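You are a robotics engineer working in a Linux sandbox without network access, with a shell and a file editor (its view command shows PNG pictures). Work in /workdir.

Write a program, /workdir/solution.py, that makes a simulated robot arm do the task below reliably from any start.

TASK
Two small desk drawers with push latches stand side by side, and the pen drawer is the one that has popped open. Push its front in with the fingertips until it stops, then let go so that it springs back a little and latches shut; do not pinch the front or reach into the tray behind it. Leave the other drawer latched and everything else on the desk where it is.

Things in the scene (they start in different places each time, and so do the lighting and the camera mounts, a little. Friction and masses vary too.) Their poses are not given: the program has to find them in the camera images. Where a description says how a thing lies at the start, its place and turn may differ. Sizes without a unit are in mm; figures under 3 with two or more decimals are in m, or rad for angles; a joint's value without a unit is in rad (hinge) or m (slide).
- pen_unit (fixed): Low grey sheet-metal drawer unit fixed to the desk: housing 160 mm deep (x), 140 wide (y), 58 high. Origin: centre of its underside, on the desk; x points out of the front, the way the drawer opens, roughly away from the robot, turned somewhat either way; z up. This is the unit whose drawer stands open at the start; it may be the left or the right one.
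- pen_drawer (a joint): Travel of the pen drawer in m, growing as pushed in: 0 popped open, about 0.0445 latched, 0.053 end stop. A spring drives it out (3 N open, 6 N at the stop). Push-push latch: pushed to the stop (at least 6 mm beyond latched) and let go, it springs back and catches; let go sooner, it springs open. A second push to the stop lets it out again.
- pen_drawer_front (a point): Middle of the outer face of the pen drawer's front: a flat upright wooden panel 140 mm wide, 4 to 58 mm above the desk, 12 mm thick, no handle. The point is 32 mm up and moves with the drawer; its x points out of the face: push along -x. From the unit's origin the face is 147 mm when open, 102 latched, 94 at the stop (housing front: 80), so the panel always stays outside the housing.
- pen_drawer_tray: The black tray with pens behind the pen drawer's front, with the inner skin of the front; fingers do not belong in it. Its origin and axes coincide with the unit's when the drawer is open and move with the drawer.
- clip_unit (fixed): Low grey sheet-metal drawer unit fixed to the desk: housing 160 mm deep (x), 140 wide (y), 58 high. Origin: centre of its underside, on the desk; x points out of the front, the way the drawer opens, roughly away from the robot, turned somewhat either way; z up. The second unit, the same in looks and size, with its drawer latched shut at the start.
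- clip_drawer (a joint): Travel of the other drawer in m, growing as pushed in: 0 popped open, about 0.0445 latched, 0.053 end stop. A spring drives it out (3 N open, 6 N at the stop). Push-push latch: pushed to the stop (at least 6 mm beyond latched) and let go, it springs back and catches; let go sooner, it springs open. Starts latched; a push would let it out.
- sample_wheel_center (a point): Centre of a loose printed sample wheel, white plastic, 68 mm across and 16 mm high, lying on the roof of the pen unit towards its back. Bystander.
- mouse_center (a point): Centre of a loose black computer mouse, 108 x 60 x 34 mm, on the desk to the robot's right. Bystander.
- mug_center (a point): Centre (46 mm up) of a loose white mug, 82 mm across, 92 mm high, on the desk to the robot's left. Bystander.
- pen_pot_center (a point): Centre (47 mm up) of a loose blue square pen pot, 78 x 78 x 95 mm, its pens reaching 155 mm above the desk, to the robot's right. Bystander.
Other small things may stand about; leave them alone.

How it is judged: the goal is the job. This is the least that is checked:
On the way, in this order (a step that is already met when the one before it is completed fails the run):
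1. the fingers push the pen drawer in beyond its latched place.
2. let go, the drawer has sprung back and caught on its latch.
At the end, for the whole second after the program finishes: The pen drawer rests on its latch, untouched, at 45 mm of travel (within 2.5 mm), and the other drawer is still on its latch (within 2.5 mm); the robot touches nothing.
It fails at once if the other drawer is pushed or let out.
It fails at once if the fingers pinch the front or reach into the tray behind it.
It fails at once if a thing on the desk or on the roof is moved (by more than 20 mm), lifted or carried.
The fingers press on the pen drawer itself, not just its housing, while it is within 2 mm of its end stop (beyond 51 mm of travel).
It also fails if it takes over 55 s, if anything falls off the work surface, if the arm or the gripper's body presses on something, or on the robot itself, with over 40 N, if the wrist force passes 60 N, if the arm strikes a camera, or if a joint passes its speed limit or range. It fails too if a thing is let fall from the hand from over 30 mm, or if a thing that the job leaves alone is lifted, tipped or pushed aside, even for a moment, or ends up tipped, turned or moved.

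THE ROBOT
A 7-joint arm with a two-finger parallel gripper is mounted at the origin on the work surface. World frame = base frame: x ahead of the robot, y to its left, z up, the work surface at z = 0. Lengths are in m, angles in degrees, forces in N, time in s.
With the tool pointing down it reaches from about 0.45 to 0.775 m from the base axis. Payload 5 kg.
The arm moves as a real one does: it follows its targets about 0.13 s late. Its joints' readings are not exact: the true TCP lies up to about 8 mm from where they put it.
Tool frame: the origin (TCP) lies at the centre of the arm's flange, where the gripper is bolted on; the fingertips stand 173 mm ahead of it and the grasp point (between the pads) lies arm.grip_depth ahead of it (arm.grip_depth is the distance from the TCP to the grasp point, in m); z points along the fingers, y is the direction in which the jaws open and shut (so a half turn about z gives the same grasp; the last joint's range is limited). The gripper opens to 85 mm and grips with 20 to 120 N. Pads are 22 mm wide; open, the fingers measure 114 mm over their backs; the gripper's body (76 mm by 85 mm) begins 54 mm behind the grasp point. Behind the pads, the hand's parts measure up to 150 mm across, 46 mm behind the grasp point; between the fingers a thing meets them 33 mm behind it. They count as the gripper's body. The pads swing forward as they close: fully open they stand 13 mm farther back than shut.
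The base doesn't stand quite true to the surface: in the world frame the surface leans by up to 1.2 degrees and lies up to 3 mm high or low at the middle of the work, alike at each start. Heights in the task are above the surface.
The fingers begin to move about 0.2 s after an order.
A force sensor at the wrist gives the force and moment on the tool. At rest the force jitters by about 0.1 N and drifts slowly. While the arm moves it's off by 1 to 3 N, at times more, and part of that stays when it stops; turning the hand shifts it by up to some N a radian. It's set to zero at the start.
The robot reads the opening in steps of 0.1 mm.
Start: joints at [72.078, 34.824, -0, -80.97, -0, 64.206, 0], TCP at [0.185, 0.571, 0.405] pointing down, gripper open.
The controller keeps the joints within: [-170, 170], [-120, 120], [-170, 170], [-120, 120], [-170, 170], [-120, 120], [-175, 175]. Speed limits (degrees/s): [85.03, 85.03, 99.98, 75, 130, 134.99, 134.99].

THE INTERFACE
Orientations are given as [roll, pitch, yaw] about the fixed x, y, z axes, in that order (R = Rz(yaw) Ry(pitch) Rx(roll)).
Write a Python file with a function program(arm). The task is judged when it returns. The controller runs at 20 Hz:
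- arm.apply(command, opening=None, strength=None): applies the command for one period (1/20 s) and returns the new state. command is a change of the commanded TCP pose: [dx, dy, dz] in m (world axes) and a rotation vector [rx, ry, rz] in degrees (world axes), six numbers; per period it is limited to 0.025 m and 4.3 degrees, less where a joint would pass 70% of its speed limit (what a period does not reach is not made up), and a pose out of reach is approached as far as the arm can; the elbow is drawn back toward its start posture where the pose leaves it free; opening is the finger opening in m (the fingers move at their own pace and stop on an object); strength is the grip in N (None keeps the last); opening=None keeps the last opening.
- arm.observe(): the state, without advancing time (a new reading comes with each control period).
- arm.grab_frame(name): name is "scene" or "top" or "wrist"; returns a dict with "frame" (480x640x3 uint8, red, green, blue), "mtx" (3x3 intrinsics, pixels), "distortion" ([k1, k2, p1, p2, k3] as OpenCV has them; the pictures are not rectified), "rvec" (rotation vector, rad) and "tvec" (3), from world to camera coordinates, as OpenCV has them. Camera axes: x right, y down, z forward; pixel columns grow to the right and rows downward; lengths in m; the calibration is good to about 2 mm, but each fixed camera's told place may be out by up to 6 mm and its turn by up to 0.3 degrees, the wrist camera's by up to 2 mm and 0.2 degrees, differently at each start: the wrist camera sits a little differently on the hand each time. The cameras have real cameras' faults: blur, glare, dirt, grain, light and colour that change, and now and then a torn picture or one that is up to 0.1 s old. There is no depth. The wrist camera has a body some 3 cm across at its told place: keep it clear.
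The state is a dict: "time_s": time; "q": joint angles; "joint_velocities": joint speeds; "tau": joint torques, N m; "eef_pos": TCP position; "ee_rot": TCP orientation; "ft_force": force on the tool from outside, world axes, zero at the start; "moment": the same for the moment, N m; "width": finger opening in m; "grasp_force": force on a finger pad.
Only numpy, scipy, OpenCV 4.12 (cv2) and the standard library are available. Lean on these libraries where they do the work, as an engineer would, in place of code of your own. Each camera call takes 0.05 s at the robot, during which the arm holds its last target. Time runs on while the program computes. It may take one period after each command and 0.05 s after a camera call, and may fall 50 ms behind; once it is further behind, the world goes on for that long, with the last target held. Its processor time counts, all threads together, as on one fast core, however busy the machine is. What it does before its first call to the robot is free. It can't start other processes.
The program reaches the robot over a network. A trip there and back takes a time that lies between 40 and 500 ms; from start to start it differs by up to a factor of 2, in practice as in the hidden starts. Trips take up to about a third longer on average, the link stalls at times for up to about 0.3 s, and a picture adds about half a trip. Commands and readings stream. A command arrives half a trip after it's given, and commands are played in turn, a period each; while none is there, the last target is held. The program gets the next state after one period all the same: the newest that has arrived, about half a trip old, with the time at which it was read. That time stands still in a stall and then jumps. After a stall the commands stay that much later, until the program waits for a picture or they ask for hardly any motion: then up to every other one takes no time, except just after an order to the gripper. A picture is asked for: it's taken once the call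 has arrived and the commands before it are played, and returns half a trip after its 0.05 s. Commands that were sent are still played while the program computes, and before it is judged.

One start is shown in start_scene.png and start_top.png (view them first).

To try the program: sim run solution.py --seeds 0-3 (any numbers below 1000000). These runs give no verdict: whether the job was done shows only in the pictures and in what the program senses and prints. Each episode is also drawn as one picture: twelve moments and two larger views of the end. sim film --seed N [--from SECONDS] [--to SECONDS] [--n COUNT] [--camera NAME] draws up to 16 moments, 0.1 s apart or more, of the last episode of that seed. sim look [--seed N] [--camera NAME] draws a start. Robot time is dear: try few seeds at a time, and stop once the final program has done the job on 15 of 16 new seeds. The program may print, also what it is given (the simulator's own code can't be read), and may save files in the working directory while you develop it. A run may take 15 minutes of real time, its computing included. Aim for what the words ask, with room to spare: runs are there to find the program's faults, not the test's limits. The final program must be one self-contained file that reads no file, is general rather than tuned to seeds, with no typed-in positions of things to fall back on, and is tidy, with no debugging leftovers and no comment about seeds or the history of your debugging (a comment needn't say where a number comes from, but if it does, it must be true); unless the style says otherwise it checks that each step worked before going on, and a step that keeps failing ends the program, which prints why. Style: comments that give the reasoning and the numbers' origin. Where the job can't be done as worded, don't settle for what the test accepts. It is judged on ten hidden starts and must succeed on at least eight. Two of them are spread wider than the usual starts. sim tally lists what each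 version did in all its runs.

View /workdir/start_scene.png

View /workdir/start_top.png

```bash
cd /workdir; ls -la; sim --help; sim run --help; sim look --help; sim film --help; nproc
```

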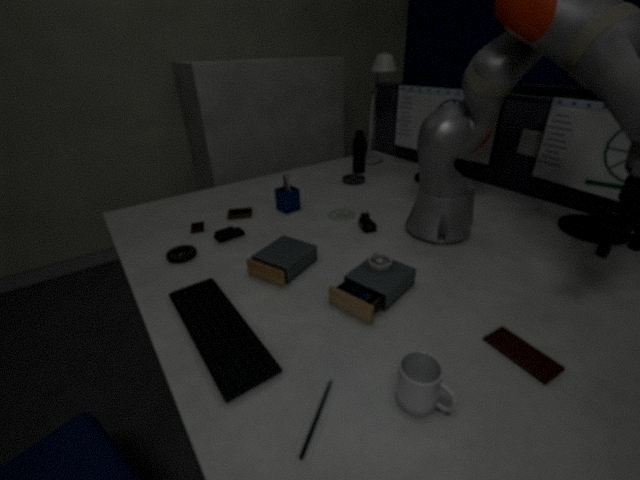

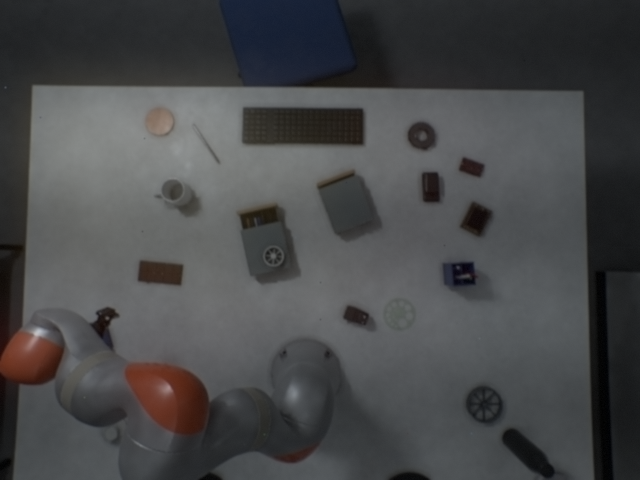

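```text
total 728
drwxr-xr-x  3 agent agent   4096 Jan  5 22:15 .
drwxr-xr-x 23 root  root    4096 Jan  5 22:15 ..
drwxr-xr-x  2 agent agent   4096 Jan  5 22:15 pics
-rw-r--r--  1 agent agent 451714 Jan  1  1970 start_scene.png
-rw-r--r--  1 agent agent 276582 Jan  1  1970 start_top.png
usage: sim [-h] {run,look,film,tally} ...

positional arguments:
  {run,look,film,tally}

options:
  -h, --help            show this help message and exit
usage: sim run [-h] [--seeds SEEDS] [--film] program

positional arguments:
  program

options:
  -h, --help     show this help message and exit
  --seeds SEEDS
  --film
usage: sim look [-h] [--seed SEED] [--camera CAMERA]

options:
  -h, --help       show this help message and exit
  --seed SEED
  --camera CAMERA
usage: sim film [-h] [--seed SEED] [--from START] [--to STOP] [--n N]
                [--camera CAMERA]

options:
  -h, --help       show this help message and exit
  --seed SEED
  --from START
  --to STOP
  --n N
  --camera CAMERA
4
```

```bash
cd /workdir; mkdir -p dev; cat > cap0.py <<'E'
import numpy as np, pickle, os, time
def program(arm):
    s=arm.observe(); print(s, arm.grip_depth)
    d={'s':s}
    for n in ['top','scene','wrist']:
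        d[n]=[]
        for i in range(3 if n!='wrist' else 1):
            d[n].append(arm.grab_frame(n)); print(n,arm.observe()['time_s'])
        print({k:v for k,v in d[n][0].items() if k!='frame'})
    i=0
    while os.path.exists(f'dev/c{i}.pkl'): i+=1
    pickle.dump(d,open(f'dev/c{i}.pkl','wb')); print('saved',i)
E
time sim run cap0.py --seeds 0-7; ls dev pics
```

```text
seed 0: ran (3.75 s)
  peaks (forces smoothed over 0.04 s; joint_speed as a share of its limit): {'wrist_N': 0.03, 'joint_speed': 0.0}
  printed:
    {'time_s': 0.0, 'q': array([ 7.20774689e+01,  3.48240414e+01,  1.19352310e-03, -8.09701349e+01,
           -7.33477045e-06,  6.42040148e+01,  1.17771327e-03]), 'joint_velocities': array([-0.11407116, -0.07068807, -0.08642648, -0.02184678,  0.05484441,
            0.16255278,  0.02032395]), 'tau': array([ 7.66649724e-01, -5.88436433e+01, -1.15608787e-01,  2.35322415e+01,
           -6.03204035e-01,  7.59709787e-02,  9.69129922e-03]), 'eef_pos': array([0.18462726, 0.57088095, 0.40472622]), 'ee_rot': array([-1.79999325e+02, -1.80890863e-03,  7.20772741e+01]), 'ft_force': array([0., 0., 0.]), 'moment': array([-0.00202214, -0.001308  , -0.00304162]), 'grasp_force': 0.0, 'width': 0.0854} 0.1547
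    top 0.2333
    top 0.55
    top 0.9167
    {'mtx': array([[423.28,   0.  , 319.5 ],
           [  0.  , 423.28, 239.5 ],
           [  0.  ,   0.  ,   1.  ]]), 'distortion': array([-0.05,  0.06,  0.  ,  0.  ,  0.  ]), 'rvec': array([ 2.16687483, -2.18351496,  0.0809159 ]), 'tvec': array([-0.05376435,  0.48928479,  1.45661652])}
    scene 1.2917
    scene 1.65
    scene 1.9917
    {'mtx': array([[348.10666667,   0.        , 328.35333333],
           [  0.        , 348.10666667, 240.67333333],
           [  0.        ,   0.        ,   1.        ]]), 'distortion': array([0., 0., 0., 0., 0.]), 'rvec': array([ 0.77294788,  2.39261328, -1.32499642]), 'tvec': array([ 0.40597832, -0.07715595,  1.34309831])}
    wrist 2.3583
    {'mtx': array([[268.51333333,   0.        , 319.5       ],
           [  0.        , 268.51333333, 239.5       ],
           [  0.        ,   0.        ,   1.        ]]), 'distortion': array([0., 0., 0., 0., 0.]), 'rvec': array([-2.82767357,  0.44523282,  0.06476567]), 'tvec': array([-0.0151125 ,  0.54109287,  0.54473174])}
    saved 2
seed 1: ran (3.7 s)
  peaks (forces smoothed over 0.04 s; joint_speed as a share of its limit): {'wrist_N': 0.03, 'joint_speed': 0.0}
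  printed:
    {'time_s': 0.0, 'q': array([ 7.20782259e+01,  3.48247353e+01,  1.37728141e-04, -8.09708884e+01,
            2.06526899e-04,  6.42060173e+01, -3.18681767e-04]), 'joint_velocities': array([-0.09774571, -0.02922729,  0.12657067,  0.07473376,  0.06885828,
            0.07781097,  0.05230847]), 'tau': array([ 7.68063914e-01, -5.88331204e+01, -1.10550036e-01,  2.35447679e+01,
           -5.93830351e-01,  8.00125172e-02,  9.52653860e-03]), 'eef_pos': array([0.1846251 , 0.57087344, 0.40471422]), 'ee_rot': array([-1.79999735e+02,  1.64095200e-03,  7.20785678e+01]), 'ft_force': array([0., 0., 0.]), 'moment': array([ 0.0030015 , -0.0068673 ,  0.00203176]), 'grasp_force': 0.0, 'width': 0.0854} 0.1547
    top 0.2333
    top 0.5417
    top 0.9167
    {'mtx': array([[423.28,   0.  , 319.5 ],
           [  0.  , 423.28, 239.5 ],
           [  0.  ,   0.  ,   1.  ]]), 'distortion': array([-0.05,  0.06,  0.  ,  0.  ,  0.  ]), 'rvec': array([ 2.14677684, -2.19149606,  0.08464043]), 'tvec': array([-0.03181967,  0.48504789,  1.47522077])}
    scene 1.25
    scene 1.6333
    scene 1.9667
    {'mtx': array([[348.10666667,   0.        , 328.35333333],
           [  0.        , 348.10666667, 240.67333333],
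           [  0.        ,   0.        ,   1.        ]]), 'distortion': array([0., 0., 0., 0., 0.]), 'rvec': array([ 0.79307303,  2.36676249, -1.33338127]), 'tvec': array([ 0.39785571, -0.08839383,  1.31813521])}
    wrist 2.3
    {'mtx': array([[268.51333333,   0.        , 319.5       ],
           [  0.        , 268.51333333, 239.5       ],
           [  0.        ,   0.        ,   1.        ]]), 'distortion': array([0., 0., 0., 0., 0.]), 'rvec': array([-2.82767359,  0.44523285,  0.0647658 ]), 'tvec': array([-0.01510992,  0.54109338,  0.54473077])}
    saved 3
seed 2: ran (2.95 s)
  peaks (forces smoothed over 0.04 s; joint_speed as a share of its limit): {'wrist_N': 0.03, 'joint_speed': 0.0}
  printed:
    {'time_s': 0.0, 'q': array([ 7.20792450e+01,  3.48247612e+01,  6.24641969e-04, -8.09702055e+01,
           -6.17142084e-04,  6.42066246e+01,  1.85857013e-04]), 'joint_velocities': array([ 0.06716363,  0.01531611,  0.07293703, -0.10323656,  0.05507656,
            0.02084659,  0.01779848]), 'tau': array([ 7.66459886e-01, -5.88427792e+01, -1.26277372e-01,  2.35321268e+01,
           -6.00321169e-01,  7.66851543e-02, -1.69090230e-03]), 'eef_pos': array([0.18461342, 0.5708796 , 0.40471824]), 'ee_rot': array([1.79999801e+02, 1.59125552e-03, 7.20798404e+01]), 'ft_force': array([0., 0., 0.]), 'moment': array([ 0.00075592,  0.00394368, -0.00214787]), 'grasp_force': 0.0, 'width': 0.0854} 0.1547
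    top 0.175
    top 0.3917
    top 0.6417
    {'mtx': array([[423.28,   0.  , 319.5 ],
           [  0.  , 423.28, 239.5 ],
           [  0.  ,   0.  ,   1.  ]]), 'distortion': array([-0.05,  0.06,  0.  ,  0.  ,  0.  ]), 'rvec': array([ 2.19761726, -2.1652709 ,  0.10712783]), 'tvec': array([-0.06400427,  0.49114568,  1.48012243])}
    scene 0.875
    scene 1.1167
    scene 1.3583
    {'mtx': array([[348.10666667,   0.        , 328.35333333],
           [  0.        , 348.10666667, 240.67333333],
           [  0.        ,   0.        ,   1.        ]]), 'distortion': array([0., 0., 0., 0., 0.]), 'rvec': array([ 0.80582426,  2.38459351, -1.35813294]), 'tvec': array([ 0.42652716, -0.09219173,  1.34754891])}
    wrist 1.5917
    {'mtx': array([[268.51333333,   0.        , 319.5       ],
           [  0.        , 268.51333333, 239.5       ],
           [  0.        ,   0.        ,   1.        ]]), 'distortion': array([0., 0., 0., 0., 0.]), 'rvec': array([-2.82767343,  0.44523288,  0.06476574]), 'tvec': array([-0.01510566,  0.54109397,  0.54472909])}
    saved 0
seed 3: ran (3.76 s)
  peaks (forces smoothed over 0.04 s; joint_speed as a share of its limit): {'wrist_N': 0.03, 'joint_speed': 0.0}
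  printed:
    {'time_s': 0.0, 'q': array([ 7.20785107e+01,  3.48246250e+01, -1.31510438e-04, -8.09702915e+01,
            1.22545659e-03,  6.42056184e+01,  4.24581272e-04]), 'joint_velocities': array([ 0.00888858,  0.03734979, -0.015999  , -0.07724302,  0.00098872,
           -0.07485924,  0.00323964]), 'tau': array([ 7.77143393e-01, -5.88382856e+01, -1.20783471e-01,  2.35225167e+01,
           -6.00594745e-01,  8.27929211e-02,  1.17227170e-02]), 'eef_pos': array([0.18462364, 0.57087803, 0.40471913]), 'ee_rot': array([-1.79998972e+02,  5.34809798e-04,  7.20774449e+01]), 'ft_force': array([0., 0., 0.]), 'moment': array([-0.00199763, -0.00277707, -0.00424662]), 'grasp_force': 0.0, 'width': 0.0854} 0.1547
    top 0.25
    top 0.625
    top 0.975
    {'mtx': array([[423.28,   0.  , 319.5 ],
           [  0.  , 423.28, 239.5 ],
           [  0.  ,   0.  ,   1.  ]]), 'distortion': array([-0.05,  0.06,  0.  ,  0.  ,  0.  ]), 'rvec': array([ 2.20643216, -2.15602002,  0.05062086]), 'tvec': array([-0.04355914,  0.46708842,  1.49338481])}
    scene 1.3083
    scene 1.6583
    scene 2.025
    {'mtx': array([[348.10666667,   0.        , 328.35333333],
           [  0.        , 348.10666667, 240.67333333],
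           [  0.        ,   0.        ,   1.        ]]), 'distortion': array([0., 0., 0., 0., 0.]), 'rvec': array([ 0.79435724,  2.38385691, -1.34158413]), 'tvec': array([ 0.42507282, -0.08607421,  1.34007555])}
    wrist 2.3667
    {'mtx': array([[268.51333333,   0.        , 319.5       ],
           [  0.        , 268.51333333, 239.5       ],
           [  0.        ,   0.        ,   1.        ]]), 'distortion': array([0., 0., 0., 0., 0.]), 'rvec': array([-2.82767373,  0.44523281,  0.06476576]), 'tvec': array([-0.01511039,  0.54109388,  0.54473143])}
    saved 1
seed 4: ran (2.98 s)
  peaks (forces smoothed over 0.04 s; joint_speed as a share of its limit): {'wrist_N': 0.03, 'joint_speed': 0.0}
  printed:
    {'time_s': 0.0, 'q': array([ 7.20784044e+01,  3.48247671e+01,  4.10859616e-04, -8.09696844e+01,
            3.64450407e-04,  6.42055668e+01, -1.21829345e-03]), 'joint_velocities': array([-0.03470869, -0.07402834, -0.04522067,  0.00448296,  0.04380643,
           -0.02929439,  0.00295018]), 'tau': array([ 7.70236219e-01, -5.88512955e+01, -1.24628888e-01,  2.35340565e+01,
           -6.05381752e-01,  9.05383641e-02, -4.24007831e-03]), 'eef_pos': array([0.18462316, 0.57088176, 0.40472146]), 'ee_rot': array([-1.79999437e+02,  1.83154171e-05,  7.20798013e+01]), 'ft_force': array([0., 0., 0.]), 'moment': array([ 0.00788774, -0.00566531,  0.00847054]), 'grasp_force': 0.0, 'width': 0.0854} 0.1547
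    top 0.175
    top 0.4083
    top 0.6583
    {'mtx': array([[423.28,   0.  , 319.5 ],
           [  0.  , 423.28, 239.5 ],
           [  0.  ,   0.  ,   1.  ]]), 'distortion': array([-0.05,  0.06,  0.  ,  0.  ,  0.  ]), 'rvec': array([ 2.17515399, -2.15061897,  0.07730027]), 'tvec': array([-0.04368271,  0.48948813,  1.47763171])}
    scene 0.9
    scene 1.1333
    scene 1.3833
    {'mtx': array([[348.10666667,   0.        , 328.35333333],
           [  0.        , 348.10666667, 240.67333333],
           [  0.        ,   0.        ,   1.        ]]), 'distortion': array([0., 0., 0., 0., 0.]), 'rvec': array([ 0.80945008,  2.35677988, -1.35082627]), 'tvec': array([ 0.38520479, -0.0774741 ,  1.36400624])}
    wrist 1.6167
    {'mtx': array([[268.51333333,   0.        , 319.5       ],
           [  0.        , 268.51333333, 239.5       ],
           [  0.        ,   0.        ,   1.        ]]), 'distortion': array([0., 0., 0., 0., 0.]), 'rvec': array([-2.8276734 ,  0.44523287,  0.06476587]), 'tvec': array([-0.01511026,  0.54109291,  0.54473077])}
    saved 5
seed 5: ran (3.74 s)
  peaks (forces smoothed over 0.04 s; joint_speed as a share of its limit): {'wrist_N': 0.03, 'joint_speed': 0.0}
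  printed:
    {'time_s': 0.0, 'q': array([ 7.20785677e+01,  3.48239644e+01,  2.14006257e-04, -8.09714460e+01,
            5.08267028e-04,  6.42046155e+01, -1.44759167e-03]), 'joint_velocities': array([-0.05718848, -0.12341379,  0.03998175, -0.02358713,  0.05019864,
           -0.14773605, -0.06177779]), 'tau': array([ 7.74625302e-01, -5.88538513e+01, -1.14984465e-01,  2.35176730e+01,
           -6.07280638e-01,  7.40718042e-02,  1.39855437e-02]), 'eef_pos': array([0.1846204 , 0.5708745 , 0.40471879]), 'ee_rot': array([-1.79999420e+02,  2.58548317e-05,  7.20799698e+01]), 'ft_force': array([0., 0., 0.]), 'moment': array([-0.0006666 ,  0.00178429,  0.00286024]), 'grasp_force': 0.0, 'width': 0.0854} 0.1547
    top 0.4417
    top 0.7417
    top 1.05
    {'mtx': array([[423.28,   0.  , 319.5 ],
           [  0.  , 423.28, 239.5 ],
           [  0.  ,   0.  ,   1.  ]]), 'distortion': array([-0.05,  0.06,  0.  ,  0.  ,  0.  ]), 'rvec': array([ 2.16551041, -2.20091099,  0.09074487]), 'tvec': array([-0.04664281,  0.47709027,  1.47056984])}
    scene 1.3917
    scene 1.7333
    scene 1.9833
    {'mtx': array([[348.10666667,   0.        , 328.35333333],
           [  0.        , 348.10666667, 240.67333333],
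           [  0.        ,   0.        ,   1.        ]]), 'distortion': array([0., 0., 0., 0., 0.]), 'rvec': array([ 0.73319306,  2.38826387, -1.34499868]), 'tvec': array([ 0.4364416 , -0.05219346,  1.32651624])}
    wrist 2.35
    {'mtx': array([[268.51333333,   0.        , 319.5       ],
           [  0.        , 268.51333333, 239.5       ],
           [  0.        ,   0.        ,   1.        ]]), 'distortion': array([0., 0., 0., 0., 0.]), 'rvec': array([-2.82767357,  0.44523282,  0.06476567]), 'tvec': array([-0.01510723,  0.54109392,  0.54472972])}
    saved 6
seed 6: ran (3.0 s)
  peaks (forces smoothed over 0.04 s; joint_speed as a share of its limit): {'wrist_N': 0.03, 'joint_speed': 0.0}
  printed:
    {'time_s': 0.0, 'q': array([ 7.20774009e+01,  3.48238400e+01,  1.86661499e-04, -8.09706163e+01,
           -8.68738266e-04,  6.42064940e+01, -1.37712240e-04]), 'joint_velocities': array([ 0.0049296 , -0.08276808, -0.0295934 ,  0.01274077,  0.02371129,
           -0.03611517,  0.01352275]), 'tau': array([ 7.79160166e-01, -5.88336657e+01, -1.15159704e-01,  2.35341292e+01,
           -6.11930448e-01,  8.20790628e-02,  2.17964116e-03]), 'eef_pos': array([0.18463487, 0.57086995, 0.40472531]), 'ee_rot': array([1.79999324e+02, 9.50277402e-04, 7.20780698e+01]), 'ft_force': array([0., 0., 0.]), 'moment': array([0.00347016, 0.00126283, 0.00160949]), 'grasp_force': 0.0, 'width': 0.0854} 0.1547
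    top 0.1583
    top 0.3917
    top 0.6083
    {'mtx': array([[423.28,   0.  , 319.5 ],
           [  0.  , 423.28, 239.5 ],
           [  0.  ,   0.  ,   1.  ]]), 'distortion': array([-0.05,  0.06,  0.  ,  0.  ,  0.  ]), 'rvec': array([ 2.19594196, -2.1685984 ,  0.06860336]), 'tvec': array([-0.06780914,  0.48983083,  1.47616265])}
    scene 0.825
    scene 1.225
    scene 1.4417
    {'mtx': array([[348.10666667,   0.        , 328.35333333],
           [  0.        , 348.10666667, 240.67333333],
           [  0.        ,   0.        ,   1.        ]]), 'distortion': array([0., 0., 0., 0., 0.]), 'rvec': array([ 0.78809451,  2.38727138, -1.32965584]), 'tvec': array([ 0.40566887, -0.08289859,  1.33756324])}
    wrist 1.65
    {'mtx': array([[268.51333333,   0.        , 319.5       ],
           [  0.        , 268.51333333, 239.5       ],
           [  0.        ,   0.        ,   1.        ]]), 'distortion': array([0., 0., 0., 0., 0.]), 'rvec': array([-2.82767355,  0.44523274,  0.0647656 ]), 'tvec': array([-0.01511036,  0.54109353,  0.54473116])}
    saved 4
seed 7: ran (3.53 s)
  peaks (forces smoothed over 0.04 s; joint_speed as a share of its limit): {'wrist_N': 0.03, 'joint_speed': 0.0}
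  printed:
    {'time_s': 0.0, 'q': array([ 7.20776783e+01,  3.48247930e+01,  2.53538142e-05, -8.09717367e+01,
            3.70553363e-04,  6.42048607e+01, -1.77506531e-04]), 'joint_velocities': array([ 0.00262357, -0.01465214,  0.09764932, -0.08582898,  0.04212841,
            0.03674537, -0.03885677]), 'tau': array([ 7.88241711e-01, -5.88500759e+01, -1.32660944e-01,  2.35438671e+01,
           -6.06155456e-01,  6.46577674e-02,  1.04647116e-02]), 'eef_pos': array([0.18463055, 0.57086973, 0.40470829]), 'ee_rot': array([-1.79999652e+02,  1.39033343e-03,  7.20777154e+01]), 'ft_force': array([0., 0., 0.]), 'moment': array([-0.00423594,  0.00283674,  0.00768492]), 'grasp_force': 0.0, 'width': 0.0854} 0.1547
    top 0.2167
    top 0.5333
    top 0.8333
    {'mtx': array([[423.28,   0.  , 319.5 ],
           [  0.  , 423.28, 239.5 ],
           [  0.  ,   0.  ,   1.  ]]), 'distortion': array([-0.05,  0.06,  0.  ,  0.  ,  0.  ]), 'rvec': array([ 2.19437432, -2.13126868,  0.07795768]), 'tvec': array([-0.04822732,  0.48296971,  1.45862703])}
    scene 1.175
    scene 1.4917
    scene 1.8167
    {'mtx': array([[348.10666667,   0.        , 328.35333333],
           [  0.        , 348.10666667, 240.67333333],
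           [  0.        ,   0.        ,   1.        ]]), 'distortion': array([0., 0., 0., 0., 0.]), 'rvec': array([ 0.79783004,  2.37578177, -1.37194783]), 'tvec': array([ 0.42268588, -0.07930634,  1.30623327])}
    wrist 2.1417
    {'mtx': array([[268.51333333,   0.        , 319.5       ],
           [  0.        , 268.51333333, 239.5       ],
           [  0.        ,   0.        ,   1.        ]]), 'distortion': array([0., 0., 0., 0., 0.]), 'rvec': array([-2.82767372,  0.44523279,  0.0647658 ]), 'tvec': array([-0.01510866,  0.5410943 ,  0.54473087])}
    saved 7
8 run
dev:
c0.pkl
c1.pkl
c2.pkl
c3.pkl
c4.pkl
c5.pkl
c6.pkl
c7.pkl

pics:

real	0m17.152s
user	0m0.027s
sys	0m0.004s
```

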